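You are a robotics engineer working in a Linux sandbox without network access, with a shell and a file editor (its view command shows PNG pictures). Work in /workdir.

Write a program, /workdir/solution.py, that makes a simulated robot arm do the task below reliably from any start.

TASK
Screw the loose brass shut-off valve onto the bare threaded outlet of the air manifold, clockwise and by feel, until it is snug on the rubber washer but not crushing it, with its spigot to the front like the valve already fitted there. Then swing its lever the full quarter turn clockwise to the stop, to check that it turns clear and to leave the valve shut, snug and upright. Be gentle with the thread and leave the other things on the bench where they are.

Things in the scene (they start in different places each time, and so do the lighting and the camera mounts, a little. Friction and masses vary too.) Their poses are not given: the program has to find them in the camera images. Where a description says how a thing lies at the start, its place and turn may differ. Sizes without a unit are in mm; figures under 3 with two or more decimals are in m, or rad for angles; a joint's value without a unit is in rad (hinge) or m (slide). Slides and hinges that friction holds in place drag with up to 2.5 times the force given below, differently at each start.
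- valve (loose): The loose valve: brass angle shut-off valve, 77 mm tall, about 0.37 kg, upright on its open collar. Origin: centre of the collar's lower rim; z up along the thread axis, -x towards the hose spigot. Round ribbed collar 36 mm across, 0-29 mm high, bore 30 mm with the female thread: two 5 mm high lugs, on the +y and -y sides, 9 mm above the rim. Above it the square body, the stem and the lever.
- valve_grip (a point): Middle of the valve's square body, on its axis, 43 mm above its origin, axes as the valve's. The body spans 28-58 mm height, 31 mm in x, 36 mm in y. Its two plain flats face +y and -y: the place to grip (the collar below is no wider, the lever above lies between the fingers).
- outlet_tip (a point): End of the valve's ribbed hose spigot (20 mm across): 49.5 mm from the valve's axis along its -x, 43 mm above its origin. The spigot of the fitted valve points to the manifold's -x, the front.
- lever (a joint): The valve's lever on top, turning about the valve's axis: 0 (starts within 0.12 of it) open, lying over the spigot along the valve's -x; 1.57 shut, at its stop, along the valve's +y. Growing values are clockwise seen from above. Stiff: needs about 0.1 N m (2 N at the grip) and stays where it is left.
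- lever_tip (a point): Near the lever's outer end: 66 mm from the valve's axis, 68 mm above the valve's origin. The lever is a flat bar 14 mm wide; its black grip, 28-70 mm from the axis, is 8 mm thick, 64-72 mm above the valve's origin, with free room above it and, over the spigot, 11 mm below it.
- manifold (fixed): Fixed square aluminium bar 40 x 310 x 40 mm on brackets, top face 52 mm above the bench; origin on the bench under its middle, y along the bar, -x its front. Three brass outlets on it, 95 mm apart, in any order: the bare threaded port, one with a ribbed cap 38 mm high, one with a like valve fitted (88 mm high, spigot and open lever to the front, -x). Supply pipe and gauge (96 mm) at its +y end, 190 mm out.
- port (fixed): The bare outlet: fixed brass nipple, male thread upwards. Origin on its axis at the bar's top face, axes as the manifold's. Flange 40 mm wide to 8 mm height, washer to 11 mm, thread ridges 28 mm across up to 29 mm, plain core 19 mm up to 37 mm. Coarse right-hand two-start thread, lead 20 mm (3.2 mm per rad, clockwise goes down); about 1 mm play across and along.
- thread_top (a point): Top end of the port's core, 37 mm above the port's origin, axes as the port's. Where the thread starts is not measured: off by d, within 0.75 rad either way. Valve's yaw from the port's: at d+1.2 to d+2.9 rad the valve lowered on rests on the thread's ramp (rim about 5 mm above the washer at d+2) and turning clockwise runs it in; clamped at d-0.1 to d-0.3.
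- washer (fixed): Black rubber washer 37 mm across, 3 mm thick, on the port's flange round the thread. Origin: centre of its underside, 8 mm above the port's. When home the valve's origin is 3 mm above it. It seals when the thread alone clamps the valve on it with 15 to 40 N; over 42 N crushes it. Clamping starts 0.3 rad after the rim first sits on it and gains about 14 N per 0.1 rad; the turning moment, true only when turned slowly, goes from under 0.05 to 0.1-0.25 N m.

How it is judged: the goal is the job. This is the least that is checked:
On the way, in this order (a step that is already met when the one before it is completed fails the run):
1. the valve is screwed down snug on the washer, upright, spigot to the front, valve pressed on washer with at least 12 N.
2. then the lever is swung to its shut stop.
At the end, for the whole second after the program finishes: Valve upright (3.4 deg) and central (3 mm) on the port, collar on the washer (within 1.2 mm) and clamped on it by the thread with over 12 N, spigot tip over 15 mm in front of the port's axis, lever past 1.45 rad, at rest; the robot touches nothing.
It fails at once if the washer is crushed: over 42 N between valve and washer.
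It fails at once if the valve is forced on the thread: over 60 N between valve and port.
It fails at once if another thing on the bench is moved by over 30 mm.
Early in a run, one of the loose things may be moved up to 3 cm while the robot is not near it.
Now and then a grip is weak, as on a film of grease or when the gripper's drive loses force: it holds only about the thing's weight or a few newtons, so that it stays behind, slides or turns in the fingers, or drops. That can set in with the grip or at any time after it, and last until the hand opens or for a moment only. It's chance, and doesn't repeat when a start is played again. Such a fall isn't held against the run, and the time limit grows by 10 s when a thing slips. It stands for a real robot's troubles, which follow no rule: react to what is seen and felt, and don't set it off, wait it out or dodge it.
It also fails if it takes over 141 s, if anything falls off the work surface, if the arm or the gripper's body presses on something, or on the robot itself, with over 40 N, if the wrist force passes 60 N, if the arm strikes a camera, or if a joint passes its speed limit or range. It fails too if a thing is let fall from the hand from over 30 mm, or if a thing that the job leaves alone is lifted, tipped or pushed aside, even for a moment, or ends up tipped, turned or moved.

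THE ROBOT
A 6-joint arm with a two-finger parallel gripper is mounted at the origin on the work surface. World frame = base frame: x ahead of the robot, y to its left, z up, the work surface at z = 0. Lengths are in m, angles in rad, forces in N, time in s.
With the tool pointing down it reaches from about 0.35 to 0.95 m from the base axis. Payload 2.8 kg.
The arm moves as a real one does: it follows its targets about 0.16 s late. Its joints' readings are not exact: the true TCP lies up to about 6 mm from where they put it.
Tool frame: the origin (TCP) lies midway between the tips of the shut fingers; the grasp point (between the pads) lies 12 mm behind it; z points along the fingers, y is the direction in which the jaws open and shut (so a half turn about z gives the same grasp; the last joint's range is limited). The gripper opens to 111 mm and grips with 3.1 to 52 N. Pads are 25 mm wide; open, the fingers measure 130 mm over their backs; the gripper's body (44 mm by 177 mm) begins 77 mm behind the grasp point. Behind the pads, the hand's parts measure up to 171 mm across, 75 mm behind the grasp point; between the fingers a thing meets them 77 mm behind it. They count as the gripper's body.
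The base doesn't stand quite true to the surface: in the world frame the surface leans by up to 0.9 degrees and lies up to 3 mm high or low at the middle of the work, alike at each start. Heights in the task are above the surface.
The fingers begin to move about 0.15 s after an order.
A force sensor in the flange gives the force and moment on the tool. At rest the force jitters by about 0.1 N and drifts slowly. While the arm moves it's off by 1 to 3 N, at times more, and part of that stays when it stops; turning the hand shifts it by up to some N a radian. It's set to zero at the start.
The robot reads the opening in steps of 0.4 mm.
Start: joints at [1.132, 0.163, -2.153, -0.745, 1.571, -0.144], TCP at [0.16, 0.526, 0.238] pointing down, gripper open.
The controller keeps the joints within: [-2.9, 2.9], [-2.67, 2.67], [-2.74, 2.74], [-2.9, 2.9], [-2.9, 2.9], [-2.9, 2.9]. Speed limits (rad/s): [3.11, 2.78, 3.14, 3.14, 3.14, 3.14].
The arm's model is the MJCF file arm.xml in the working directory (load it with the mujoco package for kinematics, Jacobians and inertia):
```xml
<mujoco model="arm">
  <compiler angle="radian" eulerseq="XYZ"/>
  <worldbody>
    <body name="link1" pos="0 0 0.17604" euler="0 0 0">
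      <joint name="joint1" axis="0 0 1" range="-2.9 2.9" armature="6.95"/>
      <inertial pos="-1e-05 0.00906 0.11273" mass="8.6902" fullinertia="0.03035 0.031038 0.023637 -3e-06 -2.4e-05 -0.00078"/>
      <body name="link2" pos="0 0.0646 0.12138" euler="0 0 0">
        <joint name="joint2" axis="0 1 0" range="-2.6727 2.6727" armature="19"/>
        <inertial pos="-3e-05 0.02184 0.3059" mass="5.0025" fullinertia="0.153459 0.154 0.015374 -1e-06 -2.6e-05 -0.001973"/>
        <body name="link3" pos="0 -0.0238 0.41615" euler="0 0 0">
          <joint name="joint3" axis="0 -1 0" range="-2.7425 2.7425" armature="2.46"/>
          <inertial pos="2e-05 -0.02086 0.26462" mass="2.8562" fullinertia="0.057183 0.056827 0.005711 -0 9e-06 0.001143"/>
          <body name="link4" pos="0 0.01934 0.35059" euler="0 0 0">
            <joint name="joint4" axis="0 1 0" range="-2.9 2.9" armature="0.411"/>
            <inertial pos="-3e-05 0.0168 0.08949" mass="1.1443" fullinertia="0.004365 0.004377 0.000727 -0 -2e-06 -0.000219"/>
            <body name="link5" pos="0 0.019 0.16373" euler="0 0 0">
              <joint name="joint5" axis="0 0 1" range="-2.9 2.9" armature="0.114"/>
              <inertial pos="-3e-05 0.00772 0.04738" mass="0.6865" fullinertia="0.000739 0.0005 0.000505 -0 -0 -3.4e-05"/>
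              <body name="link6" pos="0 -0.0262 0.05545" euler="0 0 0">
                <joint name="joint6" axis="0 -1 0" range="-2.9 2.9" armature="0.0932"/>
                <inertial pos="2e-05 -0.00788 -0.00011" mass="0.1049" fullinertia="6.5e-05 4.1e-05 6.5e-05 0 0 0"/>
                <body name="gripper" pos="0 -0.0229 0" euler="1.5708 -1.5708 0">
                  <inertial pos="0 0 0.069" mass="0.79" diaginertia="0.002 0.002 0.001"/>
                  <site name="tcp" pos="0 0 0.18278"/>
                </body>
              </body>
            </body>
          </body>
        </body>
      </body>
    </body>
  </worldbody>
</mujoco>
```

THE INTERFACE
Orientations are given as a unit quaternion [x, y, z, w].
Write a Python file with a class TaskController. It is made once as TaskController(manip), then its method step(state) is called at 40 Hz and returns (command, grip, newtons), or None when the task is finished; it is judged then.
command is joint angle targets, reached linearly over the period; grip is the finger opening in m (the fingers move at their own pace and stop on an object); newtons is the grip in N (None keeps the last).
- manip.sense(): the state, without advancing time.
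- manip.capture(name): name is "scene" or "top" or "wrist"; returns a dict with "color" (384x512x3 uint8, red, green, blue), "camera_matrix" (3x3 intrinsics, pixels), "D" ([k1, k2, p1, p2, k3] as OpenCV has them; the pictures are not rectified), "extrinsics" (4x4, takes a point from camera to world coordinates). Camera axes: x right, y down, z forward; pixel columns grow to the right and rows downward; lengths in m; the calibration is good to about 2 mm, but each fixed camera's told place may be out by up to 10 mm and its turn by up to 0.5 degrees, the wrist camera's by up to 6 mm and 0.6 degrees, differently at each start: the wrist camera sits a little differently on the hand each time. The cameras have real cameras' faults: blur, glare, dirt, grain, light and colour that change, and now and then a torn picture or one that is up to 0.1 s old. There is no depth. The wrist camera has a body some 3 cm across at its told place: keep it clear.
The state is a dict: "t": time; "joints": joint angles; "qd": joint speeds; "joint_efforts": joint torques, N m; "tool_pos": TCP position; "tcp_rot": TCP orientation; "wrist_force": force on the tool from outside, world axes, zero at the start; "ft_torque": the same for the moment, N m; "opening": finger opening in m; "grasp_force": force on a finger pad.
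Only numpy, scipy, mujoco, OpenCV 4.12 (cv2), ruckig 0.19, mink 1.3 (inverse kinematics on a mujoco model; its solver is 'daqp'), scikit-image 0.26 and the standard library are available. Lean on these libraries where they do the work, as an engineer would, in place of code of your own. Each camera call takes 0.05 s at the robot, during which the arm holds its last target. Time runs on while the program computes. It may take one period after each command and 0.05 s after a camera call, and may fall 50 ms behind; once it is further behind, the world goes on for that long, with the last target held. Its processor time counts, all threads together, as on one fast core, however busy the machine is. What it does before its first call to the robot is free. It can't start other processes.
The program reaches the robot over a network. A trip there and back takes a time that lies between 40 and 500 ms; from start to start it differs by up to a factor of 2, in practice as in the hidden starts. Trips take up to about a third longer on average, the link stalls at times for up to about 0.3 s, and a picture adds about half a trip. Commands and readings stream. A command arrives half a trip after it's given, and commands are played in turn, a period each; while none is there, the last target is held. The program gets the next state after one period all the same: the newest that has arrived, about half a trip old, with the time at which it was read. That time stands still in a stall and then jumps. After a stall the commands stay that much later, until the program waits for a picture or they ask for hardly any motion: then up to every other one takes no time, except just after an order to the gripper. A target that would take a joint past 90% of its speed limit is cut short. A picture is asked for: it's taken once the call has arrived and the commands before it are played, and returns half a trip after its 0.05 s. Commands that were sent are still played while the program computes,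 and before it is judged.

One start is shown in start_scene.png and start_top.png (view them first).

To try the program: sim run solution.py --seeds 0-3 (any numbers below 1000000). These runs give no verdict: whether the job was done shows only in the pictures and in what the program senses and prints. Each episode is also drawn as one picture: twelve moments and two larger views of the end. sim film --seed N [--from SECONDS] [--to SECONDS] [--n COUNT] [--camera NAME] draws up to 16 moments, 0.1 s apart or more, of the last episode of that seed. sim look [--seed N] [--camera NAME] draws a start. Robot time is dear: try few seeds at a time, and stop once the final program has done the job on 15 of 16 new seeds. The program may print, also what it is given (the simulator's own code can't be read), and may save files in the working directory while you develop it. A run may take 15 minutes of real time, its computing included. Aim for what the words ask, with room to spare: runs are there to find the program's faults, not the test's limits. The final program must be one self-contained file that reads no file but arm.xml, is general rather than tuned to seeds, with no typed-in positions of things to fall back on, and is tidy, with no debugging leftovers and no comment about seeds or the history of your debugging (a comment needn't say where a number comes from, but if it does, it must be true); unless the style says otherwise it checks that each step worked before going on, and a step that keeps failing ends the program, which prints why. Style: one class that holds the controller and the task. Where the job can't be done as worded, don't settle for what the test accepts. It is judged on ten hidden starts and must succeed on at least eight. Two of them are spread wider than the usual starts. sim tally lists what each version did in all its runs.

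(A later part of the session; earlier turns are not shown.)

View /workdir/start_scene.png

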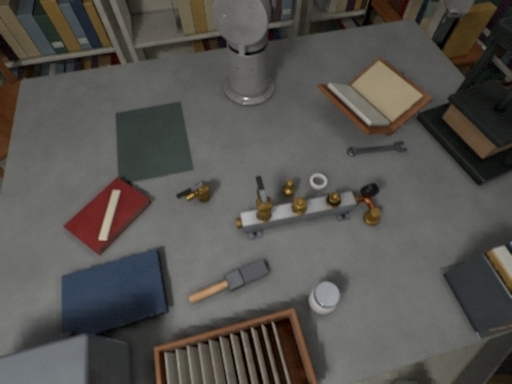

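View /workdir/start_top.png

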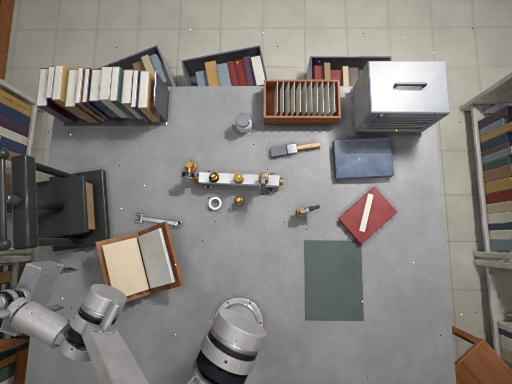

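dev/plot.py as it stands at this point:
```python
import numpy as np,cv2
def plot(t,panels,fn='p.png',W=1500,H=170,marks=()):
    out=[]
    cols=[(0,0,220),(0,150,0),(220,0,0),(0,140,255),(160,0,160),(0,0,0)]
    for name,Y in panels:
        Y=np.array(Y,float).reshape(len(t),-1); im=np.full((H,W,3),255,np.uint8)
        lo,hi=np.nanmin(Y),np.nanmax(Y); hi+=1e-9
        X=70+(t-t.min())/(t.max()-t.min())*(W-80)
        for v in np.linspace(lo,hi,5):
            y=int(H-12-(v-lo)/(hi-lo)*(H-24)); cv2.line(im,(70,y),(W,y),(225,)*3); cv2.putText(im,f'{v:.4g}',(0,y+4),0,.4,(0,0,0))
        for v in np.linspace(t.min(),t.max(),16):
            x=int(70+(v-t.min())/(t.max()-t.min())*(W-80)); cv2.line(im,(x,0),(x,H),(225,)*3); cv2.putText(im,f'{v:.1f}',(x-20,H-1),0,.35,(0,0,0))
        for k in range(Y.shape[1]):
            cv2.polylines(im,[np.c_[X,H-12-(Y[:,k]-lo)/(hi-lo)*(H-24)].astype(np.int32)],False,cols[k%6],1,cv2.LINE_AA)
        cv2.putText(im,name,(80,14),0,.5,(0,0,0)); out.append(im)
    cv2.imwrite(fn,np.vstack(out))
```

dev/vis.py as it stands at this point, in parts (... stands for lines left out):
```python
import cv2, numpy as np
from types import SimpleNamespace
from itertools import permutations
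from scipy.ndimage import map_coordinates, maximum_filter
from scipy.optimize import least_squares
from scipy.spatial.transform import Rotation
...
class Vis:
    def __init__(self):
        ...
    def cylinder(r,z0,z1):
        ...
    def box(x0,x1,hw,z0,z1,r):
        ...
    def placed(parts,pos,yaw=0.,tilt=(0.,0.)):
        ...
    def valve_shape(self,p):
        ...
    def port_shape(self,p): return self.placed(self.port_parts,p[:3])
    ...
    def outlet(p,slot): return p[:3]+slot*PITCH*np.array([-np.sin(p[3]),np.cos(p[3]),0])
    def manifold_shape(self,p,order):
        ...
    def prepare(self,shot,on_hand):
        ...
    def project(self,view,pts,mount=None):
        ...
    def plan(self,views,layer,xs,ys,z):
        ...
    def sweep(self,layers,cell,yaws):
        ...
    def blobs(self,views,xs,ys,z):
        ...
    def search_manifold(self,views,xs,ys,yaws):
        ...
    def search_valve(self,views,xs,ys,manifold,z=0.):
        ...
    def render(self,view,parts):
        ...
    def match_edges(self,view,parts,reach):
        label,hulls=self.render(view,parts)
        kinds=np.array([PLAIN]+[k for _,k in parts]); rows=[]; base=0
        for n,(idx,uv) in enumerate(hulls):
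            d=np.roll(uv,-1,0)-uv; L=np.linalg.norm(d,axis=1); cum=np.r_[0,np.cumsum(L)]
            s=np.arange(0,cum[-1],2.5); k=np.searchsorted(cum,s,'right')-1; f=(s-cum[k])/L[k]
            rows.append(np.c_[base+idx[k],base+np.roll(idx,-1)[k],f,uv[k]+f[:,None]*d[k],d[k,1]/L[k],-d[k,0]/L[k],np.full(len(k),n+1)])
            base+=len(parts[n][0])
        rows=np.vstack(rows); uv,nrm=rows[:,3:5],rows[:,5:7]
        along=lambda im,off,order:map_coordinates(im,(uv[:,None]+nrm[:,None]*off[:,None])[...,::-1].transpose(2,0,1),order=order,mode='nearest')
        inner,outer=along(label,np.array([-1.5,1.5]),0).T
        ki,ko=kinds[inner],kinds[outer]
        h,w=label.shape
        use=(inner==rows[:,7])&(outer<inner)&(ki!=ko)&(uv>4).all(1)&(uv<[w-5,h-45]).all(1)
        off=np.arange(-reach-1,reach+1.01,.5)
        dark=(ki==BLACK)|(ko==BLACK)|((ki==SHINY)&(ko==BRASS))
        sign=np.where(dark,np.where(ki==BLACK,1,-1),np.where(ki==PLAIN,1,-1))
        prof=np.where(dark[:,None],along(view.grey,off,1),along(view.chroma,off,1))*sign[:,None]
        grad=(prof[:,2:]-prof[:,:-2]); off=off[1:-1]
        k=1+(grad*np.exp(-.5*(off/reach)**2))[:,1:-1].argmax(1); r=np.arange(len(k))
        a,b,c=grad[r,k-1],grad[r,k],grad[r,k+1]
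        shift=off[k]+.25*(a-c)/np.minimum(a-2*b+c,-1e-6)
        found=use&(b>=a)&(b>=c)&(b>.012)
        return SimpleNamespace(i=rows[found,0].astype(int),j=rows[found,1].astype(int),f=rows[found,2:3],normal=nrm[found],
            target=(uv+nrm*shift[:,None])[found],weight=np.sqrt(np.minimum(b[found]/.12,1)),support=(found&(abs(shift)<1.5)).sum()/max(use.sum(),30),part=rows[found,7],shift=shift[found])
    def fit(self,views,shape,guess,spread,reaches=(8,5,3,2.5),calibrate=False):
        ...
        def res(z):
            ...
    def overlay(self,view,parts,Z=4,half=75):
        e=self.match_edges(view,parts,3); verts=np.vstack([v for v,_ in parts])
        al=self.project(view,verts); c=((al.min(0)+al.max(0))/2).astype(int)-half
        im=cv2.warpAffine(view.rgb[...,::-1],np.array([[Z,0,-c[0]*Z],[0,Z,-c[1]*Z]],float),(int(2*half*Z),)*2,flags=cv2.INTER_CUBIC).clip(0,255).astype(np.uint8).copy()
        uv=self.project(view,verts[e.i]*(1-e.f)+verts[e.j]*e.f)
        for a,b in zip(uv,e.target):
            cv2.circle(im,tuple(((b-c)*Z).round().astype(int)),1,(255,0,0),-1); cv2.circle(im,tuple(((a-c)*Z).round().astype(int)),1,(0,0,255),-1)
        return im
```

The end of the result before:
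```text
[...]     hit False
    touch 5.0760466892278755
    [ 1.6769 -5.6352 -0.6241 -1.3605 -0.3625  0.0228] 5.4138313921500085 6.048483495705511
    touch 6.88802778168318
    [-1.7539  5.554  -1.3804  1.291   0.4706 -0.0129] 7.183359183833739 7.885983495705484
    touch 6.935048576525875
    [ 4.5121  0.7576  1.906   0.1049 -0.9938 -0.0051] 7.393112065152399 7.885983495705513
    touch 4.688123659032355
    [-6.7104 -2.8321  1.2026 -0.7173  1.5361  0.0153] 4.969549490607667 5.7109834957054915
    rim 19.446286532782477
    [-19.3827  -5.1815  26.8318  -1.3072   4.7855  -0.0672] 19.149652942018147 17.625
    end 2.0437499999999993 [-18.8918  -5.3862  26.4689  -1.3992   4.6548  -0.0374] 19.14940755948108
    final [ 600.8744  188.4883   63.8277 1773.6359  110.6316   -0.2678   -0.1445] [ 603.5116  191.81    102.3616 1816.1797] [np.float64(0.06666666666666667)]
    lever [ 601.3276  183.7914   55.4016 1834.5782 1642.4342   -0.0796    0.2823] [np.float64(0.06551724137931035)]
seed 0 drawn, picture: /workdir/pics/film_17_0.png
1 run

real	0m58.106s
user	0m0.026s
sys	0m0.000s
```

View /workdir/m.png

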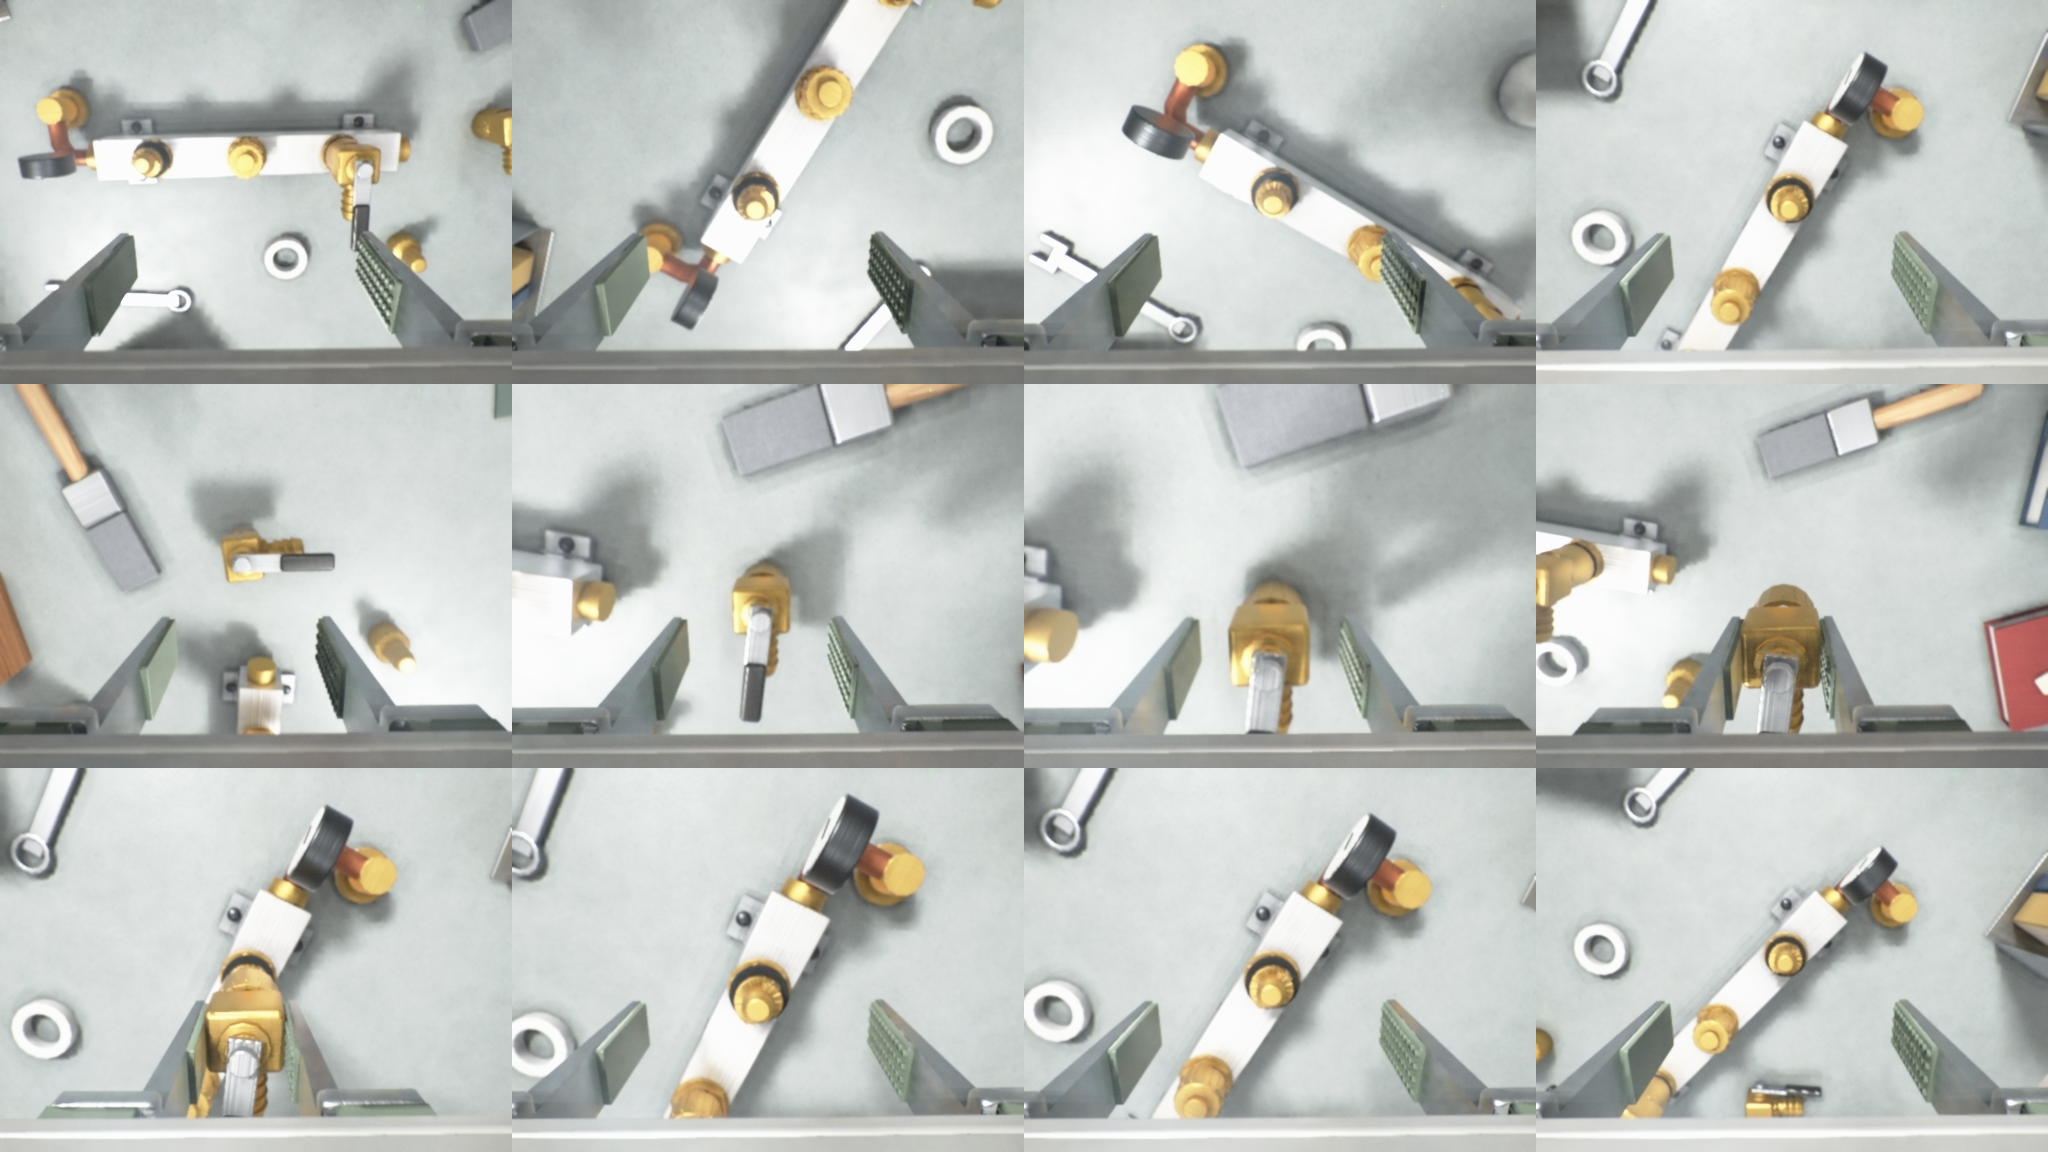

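```bash
cd /workdir; cat > dev/t5.py <<'EOF'
import pickle,glob,numpy as np,cv2,sys
sys.path.insert(0,'dev');from plot import plot
from scipy.spatial.transform import Rotation as R
np.set_printoptions(precision=4,suppress=True)
d=pickle.load(open(sorted(glob.glob(f'data/{sys.argv[1]}_*'))[-1],'rb'))
L=d['log'];last=None
for l in L:
    if l['tag']!=last: print(l['tag'],round(l['t'],1),end='; ');last=l['tag']
L=[l for l in L if float(sys.argv[2])<l['t']<float(sys.argv[3])]
g=lambda k:np.array([l[k] for l in L]);t=g('t');z=lambda a:a-a[:8].mean(0)
Rm=R.from_quat(g('tcp_rot')).as_matrix();yaw=np.unwrap(np.arctan2(Rm[:,1,0],Rm[:,0,0]))
plot(t,[('F',z(g('wrist_force'))),('M',z(g('ft_torque'))[:,:2]),('Mz',z(g('ft_torque'))[:,2]),('xy',1e3*(np.c_[g('tool_pos')[:,:2],g('cmd')[:,:2]]-np.tile(g('cmd')[0,:2],2))),('z',1e3*np.c_[g('tool_pos')[:,2],g('cmd')[:,2]]),('yaw',np.c_[yaw,g('cmd')[:,3]]),('tilt mrad',Rm[:,:2,2]*1e3),('open',np.c_[g('opening')*1e3,g('grasp_force')])],H=150)
EOF
python dev/t5.py e2 30 62; sim film --seed 0 --from 52 --to 60 --n 16 --camera wrist
```

View /workdir/p.png

```text
 0.0; port 4.3; valve 11.4; atgrasp 19.1; close 21.0; lift 22.5; hover 26.6; enter 29.4; probe 30.7; down 47.9; screw 53.9; hold 54.0; rel 55.5; lever 61.3; picture: /workdir/pics/part_0_0.png
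```

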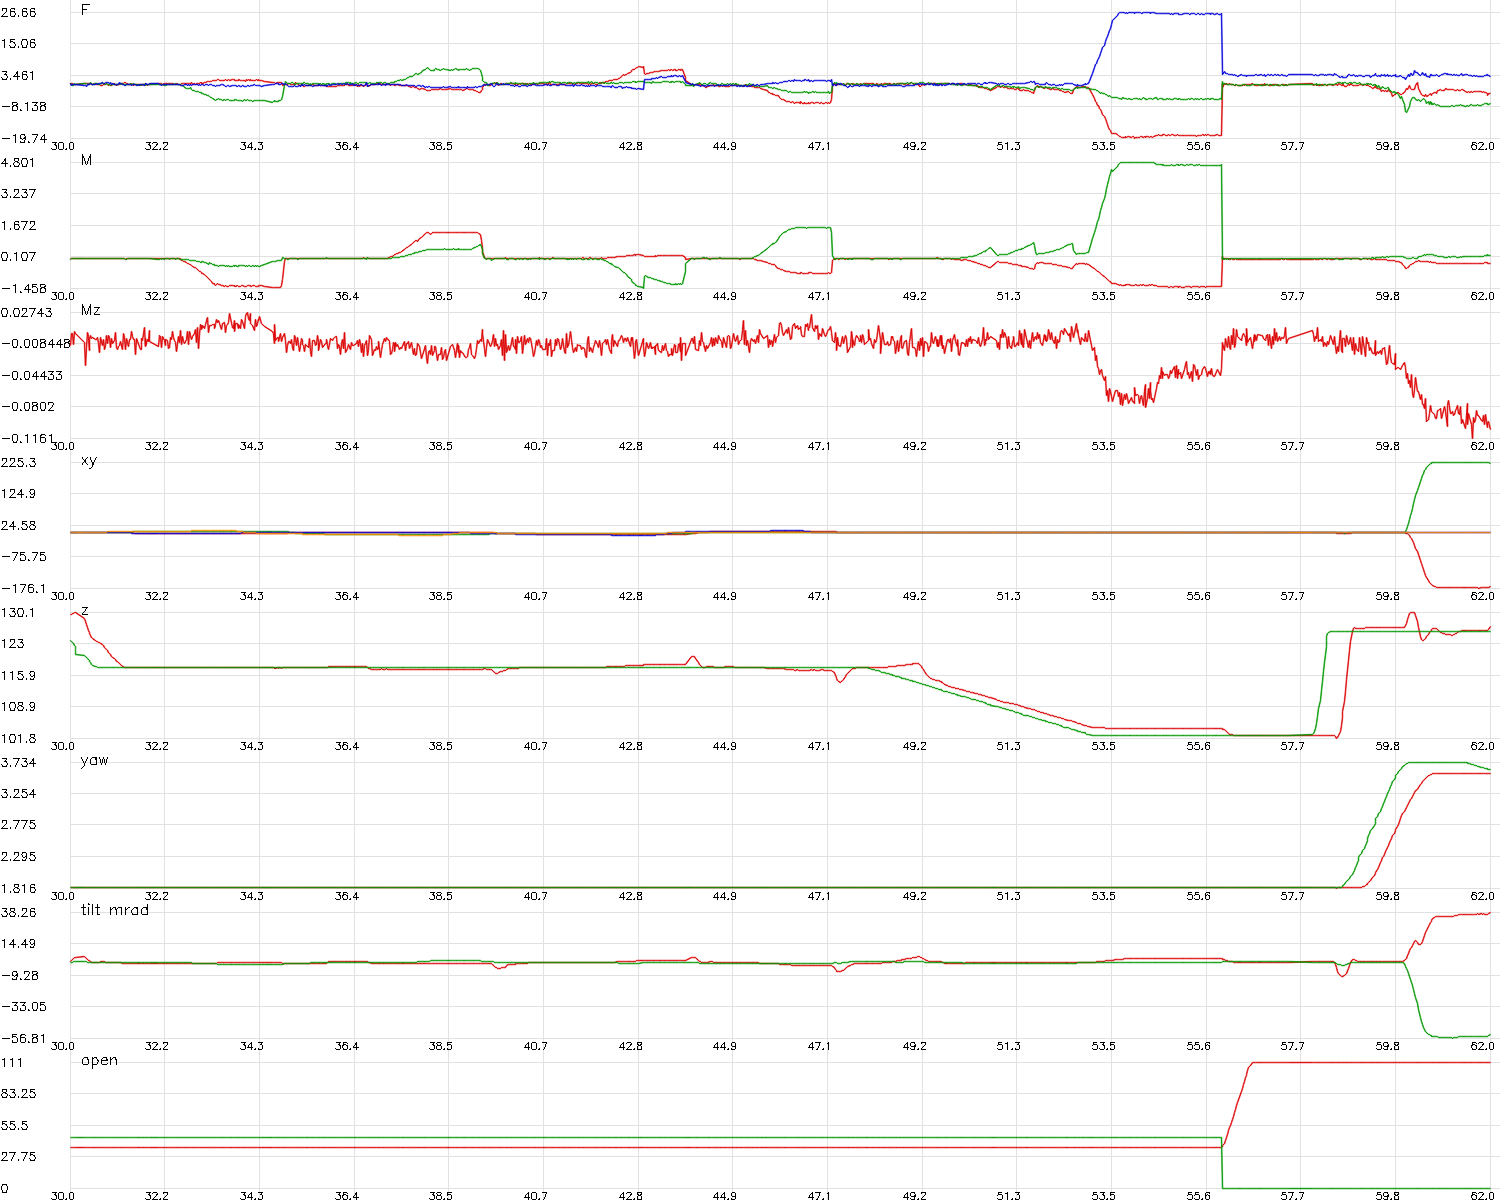

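View /workdir/pics/part_0_0.png

```bash
cd /workdir; cat > dev/t6.py <<'EOF'
import pickle,glob,numpy as np,cv2,sys
sys.path.insert(0,'dev');from plot import plot
d=pickle.load(open(sorted(glob.glob(f'data/{sys.argv[1]}_*'))[-1],'rb'))
L=[l for l in d['log'] if float(sys.argv[2])<l['t']<float(sys.argv[3])]
g=lambda k:np.array([l[k] for l in L]);t=g('t');z=lambda a:a-a[:8].mean(0)
q0=g('q')[0]
plot(t,[(f'j{j+1} mrad',1e3*(np.c_[g('joints')[:,j],g('q')[:,j]]-q0[j])) for j in range(6)]+[('eff',z(g('joint_efforts'))),('F',z(g('wrist_force')))],H=150)
EOF
python dev/t6.py e2 32 57
```

View /workdir/p.png

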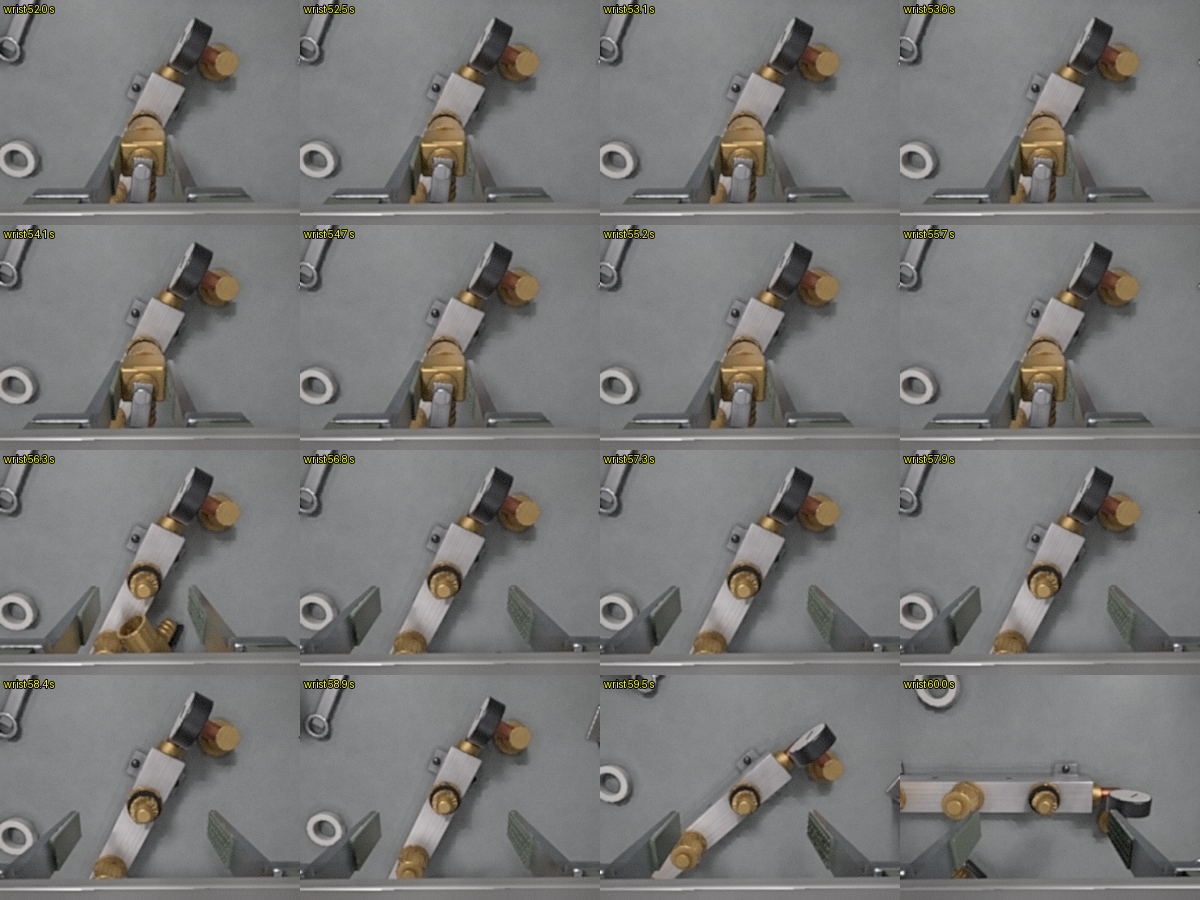

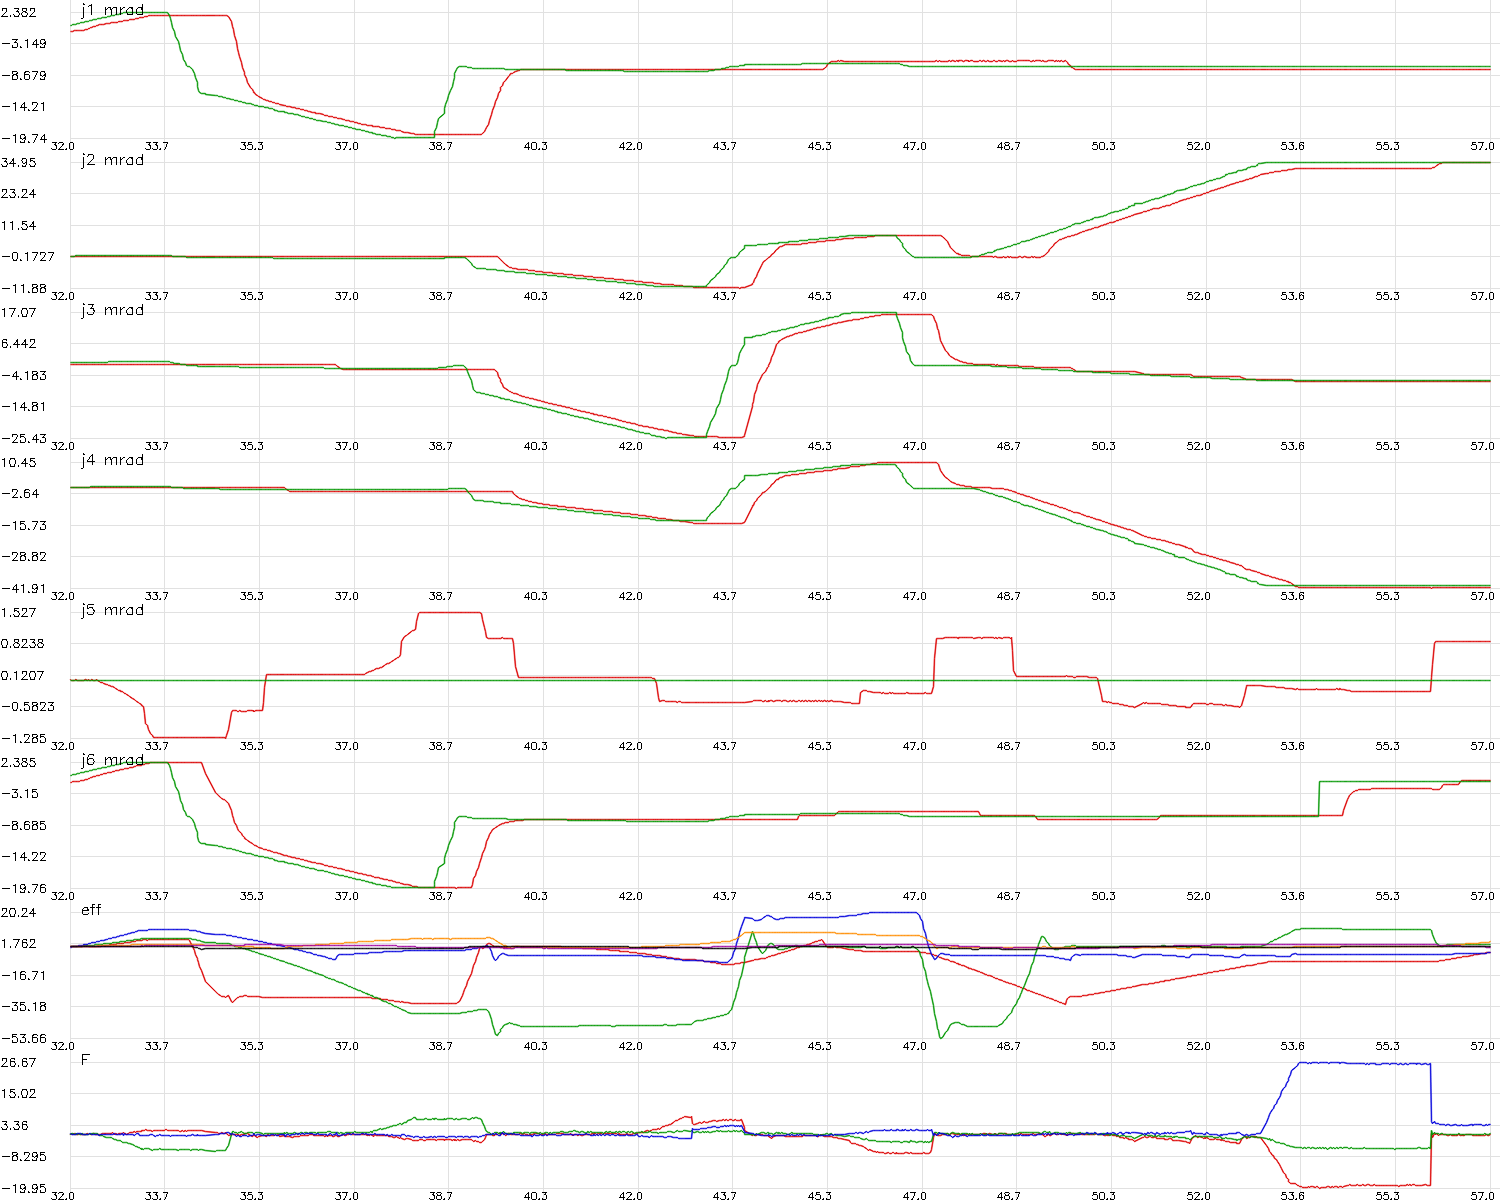

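```bash
cd /workdir; sim film --seed 0 --from 55.9 --to 56.5 --n 6 --camera wrist; cp pics/part_0_0.png a.png; ls -t pics | head -3
```

```text
picture: /workdir/pics/part_1_0.png
part_1_0.png
part_0_0.png
film_17_0.png
```

View /workdir/pics/part_1_0.png

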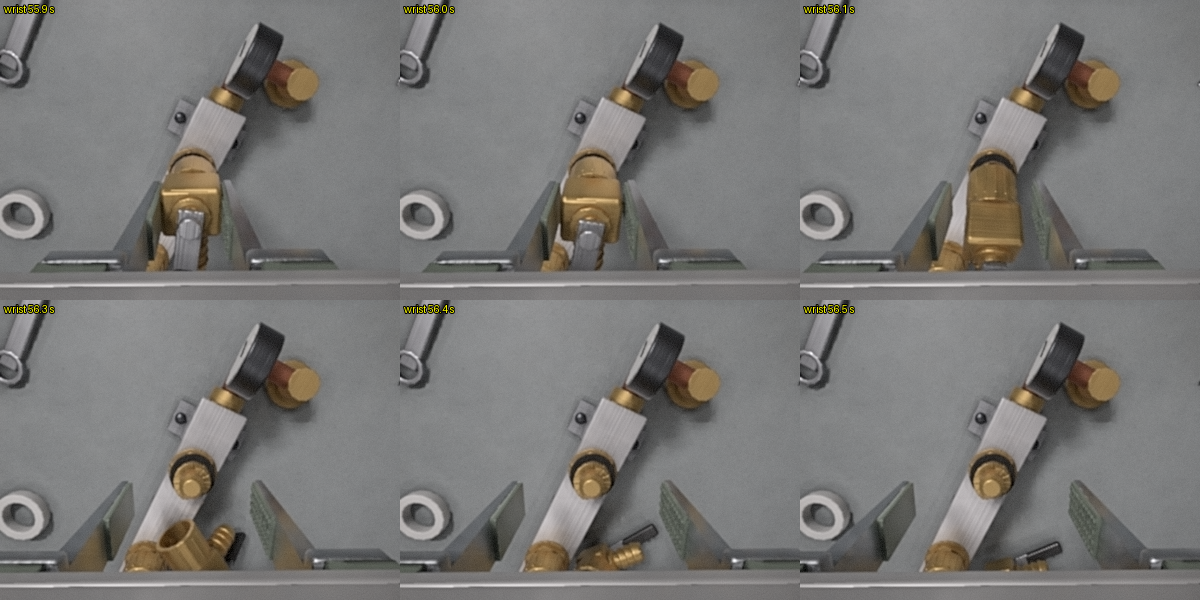

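```bash
cd /workdir; cat > dev/t7.py <<'EOF'
import pickle,glob,sys,time;sys.path.insert(0,'dev');from vis import *
np.set_printoptions(precision=2,suppress=True,linewidth=150)
V=Vis();d=pickle.load(open(sorted(glob.glob('data/e1_*'))[-1],'rb'));d2=pickle.load(open(sorted(glob.glob('data/e2_*'))[-1],'rb'))
W=[V.prepare(p,True) for p in d['pics'] if p['name']=='wrist'];W2=[V.prepare(p,True) for p in d2['pics'] if p['name']=='wrist']
p,sup=V.fit(W[6:11]+W2[:4],V.port_shape,np.array([.6035,.192,.053]),[.01]*3,(10,6,4,3,2.5),True);print(p*1e3,V.mount*1e3)
vs=W[2:6]+W2[4:7]
v,sup=V.fit(vs,V.valve_shape,np.array([.545,-.175,.004,-.03,.11,0,0]),[.01,.01,.005,.2,.1,.005,.005]);print(v*1e3,np.round(sup,2))
ims=[V.overlay(w,V.valve_shape(v),6.5,50) for w in (vs[1],vs[2],vs[3])]
ims+=[V.overlay(vs[6],V.valve_shape(v)[:4],5,65)]
for i,x in((7,[.5451,-.1752,.155,-.036]),(8,[.6035,.1918,.0947,1.822])):
    v,sup=V.fit([W2[i]],V.valve_shape,np.r_[x,.11,0,0],[.01,.01,.005,.2,.1,.005,.005]);print(v*1e3,np.round(sup,2))
    ims+=[V.overlay(W2[i],V.valve_shape(v)[:4],5,65)]
cv2.imwrite('m.png',np.vstack([np.hstack(ims[:3]),np.hstack(ims[3:])]))
EOF
python dev/t7.py
```

View /workdir/m.png

```text
[603.51 191.87  53.29] [-1.22 -4.46 -1.13 -1.51  1.67 -1.72]
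[ 545.14 -174.91    6.08    1.7   147.92   -1.9    -3.58] [0.51 0.58 0.48 0.49 0.52 0.52 0.18]
[ 544.91 -176.18  153.04  -17.26  130.27   -0.98    0.3 ] [0.59]
[ 604.25  191.68   91.5  1842.49  114.58   -0.79   -0.5 ] [0.47]
```

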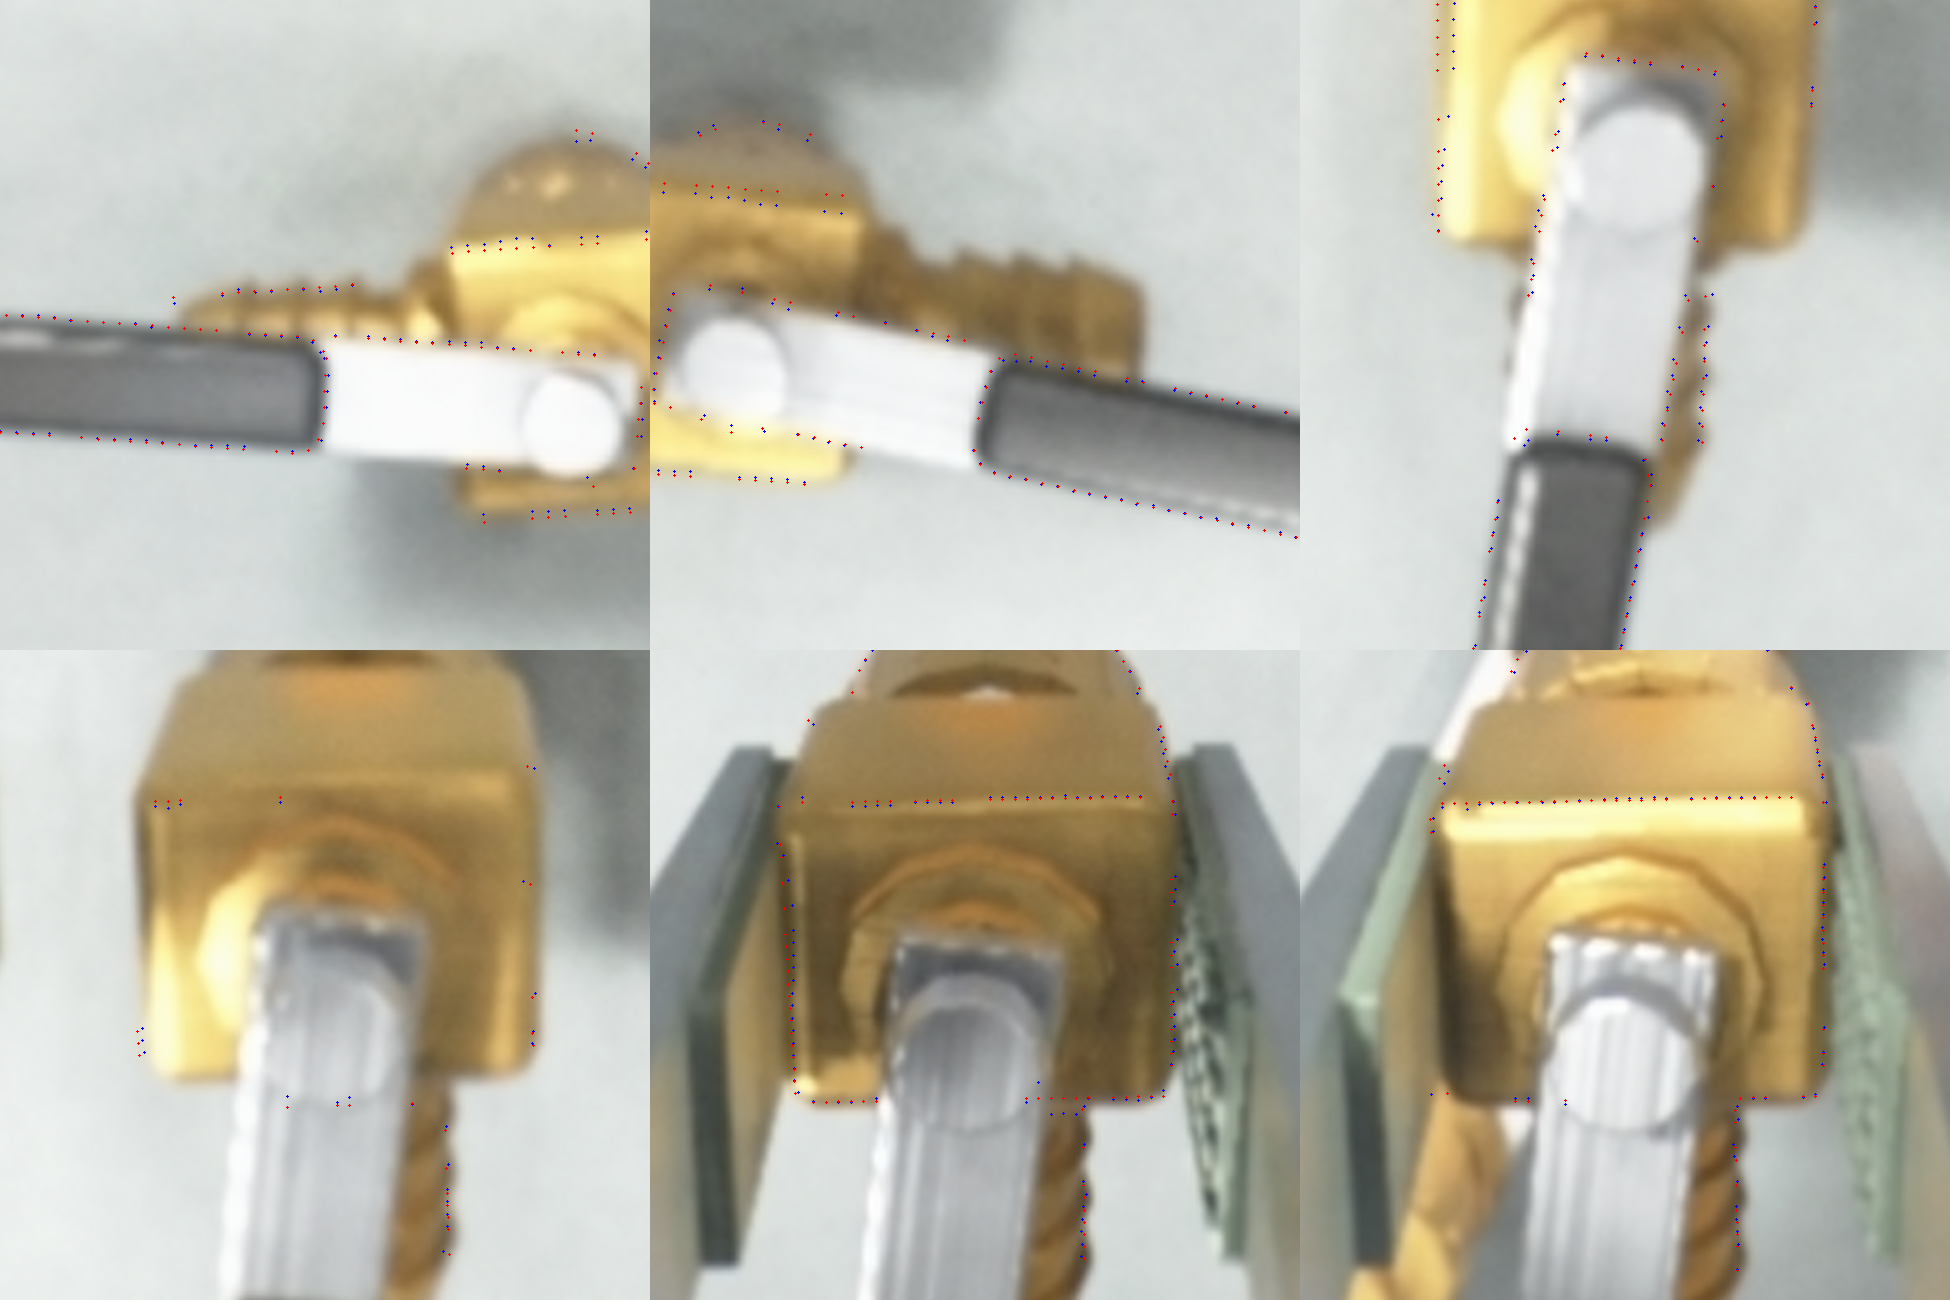

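```bash
cd /workdir; python - <<'EOF'
s=open('dev/vis.py').read()
s=s.replace("""        ki,ko=kinds[inner],kinds[outer]
""","""        own=rows[:,7].astype(int); ki,ko=kinds[own],kinds[outer]
        colour=np.where(kinds==SHINY,BRASS,kinds)
""")
s=s.replace("use=(inner==rows[:,7])&(outer<inner)&(ki!=ko)&","use=(colour[inner]==colour[own])&(outer<own)&np.where(ki==SHINY,ko==BRASS,ki!=colour[outer])&")
s=s.replace("verts=np.vstack([v for v,_ in parts])\n        al=self.project(view,verts); c=((al.min(0)+al.max(0))/2).astype(int)-half","verts=np.vstack([v for v,_ in parts])\n        al=self.project(view,verts if ctr is None else np.array([ctr])); c=((al.min(0)+al.max(0))/2).astype(int)-half").replace("half=75)","half=75,ctr=None)")
open('dev/vis.py','w').write(s)
EOF
cat > dev/t7.py <<'EOF'
import pickle,glob,sys,time;sys.path.insert(0,'dev');from vis import *
np.set_printoptions(precision=2,suppress=True,linewidth=150)
V=Vis();d=pickle.load(open(sorted(glob.glob('data/e1_*'))[-1],'rb'));d2=pickle.load(open(sorted(glob.glob('data/e2_*'))[-1],'rb'))
W=[V.prepare(p,True) for p in d['pics'] if p['name']=='wrist'];W2=[V.prepare(p,True) for p in d2['pics'] if p['name']=='wrist']
P0=np.array([.6035,.192,.053])
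for nm,vs in (('all',W[6:13]+W[:1]+W2[:4]+W2[9:11]),('e2',W2[:4]),('e2+close',W2[:4]+W2[9:10]),('close',W2[1:4]+W2[9:10])):
    V.mount[:]=0;p,sup=V.fit(vs,V.port_shape,P0,[.01]*3,(10,6,4,3,2.5),True);print(nm,p*1e3,V.mount*1e3,np.round(sup,2))
vs=W[1:6]+W2[4:7];SP=[.01,.01,.005,.2,.1,.005,.005]
v,sup=V.fit(vs,V.valve_shape,np.array([.545,-.175,.004,-.03,.11,0,0]),SP);print(v*1e3,np.round(sup,2))
v,sup=V.fit(vs,V.valve_shape,v,SP,(6,4,3,3),True);print(v*1e3,V.mount*1e3,np.round(sup,2))
for w in vs: print(V.fit([w],V.valve_shape,v,SP)[0]*1e3)
ims=[V.overlay(w,V.valve_shape(v),6.5,50,v[:3]+[-.01,0,.04]) for w in (vs[2],vs[3],vs[4])]
ims+=[V.overlay(vs[7],V.valve_shape(v),5,65,v[:3]+[0,0,.045])]
for i,x in((7,[.5451,-.1752,.155,-.036]),(8,[.6035,.1918,.0947,1.822])):
    v,sup=V.fit([W2[i]],V.valve_shape,np.r_[x,.11,0,0],SP);print(v*1e3,np.round(sup,2))
    ims+=[V.overlay(W2[i],V.valve_shape(v),5,65,v[:3]+[0,0,.045])]
cv2.imwrite('m.png',np.vstack([np.hstack(ims[:3]),np.hstack(ims[3:])]))
EOF
python dev/t7.py
```

View /workdir/m.png

```text
all [603.53 191.88  52.65] [-2.06 -3.84 -1.1   0.91  4.55 -0.59] [0.57 0.54 0.48 0.59 0.55 0.5  0.62 0.51 0.49 0.45 0.54 0.57 0.53 0.56]
e2 [603.59 191.57  53.42] [ 0.05 -3.35 -0.83  1.11 -2.64 -2.4 ] [0.45 0.39 0.59 0.52]
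e2+close [603.66 191.79  52.6 ] [-1.9  -3.41 -1.08  2.25  4.01 -2.41] [0.44 0.42 0.57 0.54 0.52]
close [603.63 191.67  53.2 ] [-2.17 -2.85 -0.8   3.3   5.31  1.35] [0.45 0.57 0.55 0.51]
[ 544.95 -174.66    6.76   -4.05  144.66   -0.94   -0.78] [0.55 0.58 0.58 0.5  0.47 0.48 0.49 0.29]
[ 545.51 -175.14    4.22   -8.9   131.72   -4.87   -7.76] [-2.73 -6.66 -3.65 -7.07  8.01 -3.17] [0.55 0.67 0.67 0.6  0.54 0.56 0.56 0.36]
[ 545.3  -175.57    2.36   -0.2   138.02   -4.59   -7.35]
[ 544.99 -175.06    2.54   -2.32  132.71   -4.13   -8.56]
[ 545.59 -175.      3.98   20.16  154.98   -6.13   -7.15]
[ 545.56 -174.99    3.72  -25.1   113.77   -5.17   -7.76]
[ 545.54 -175.22    3.97   -2.62  136.97   -5.06   -8.67]
[ 545.59 -175.13    3.86  -32.68  107.38   -5.93   -8.54]
[ 545.45 -175.2     4.37  -16.93  128.57   -4.89   -9.78]
[ 546.01 -175.49    1.89  -16.38  117.6    -6.08   -6.49]
[ 546.56 -175.8   154.93  -10.61  135.18   -1.95    2.07] [0.55]
[ 603.37  193.49   93.6  1847.52  117.67   -0.11   -1.33] [0.44]
```

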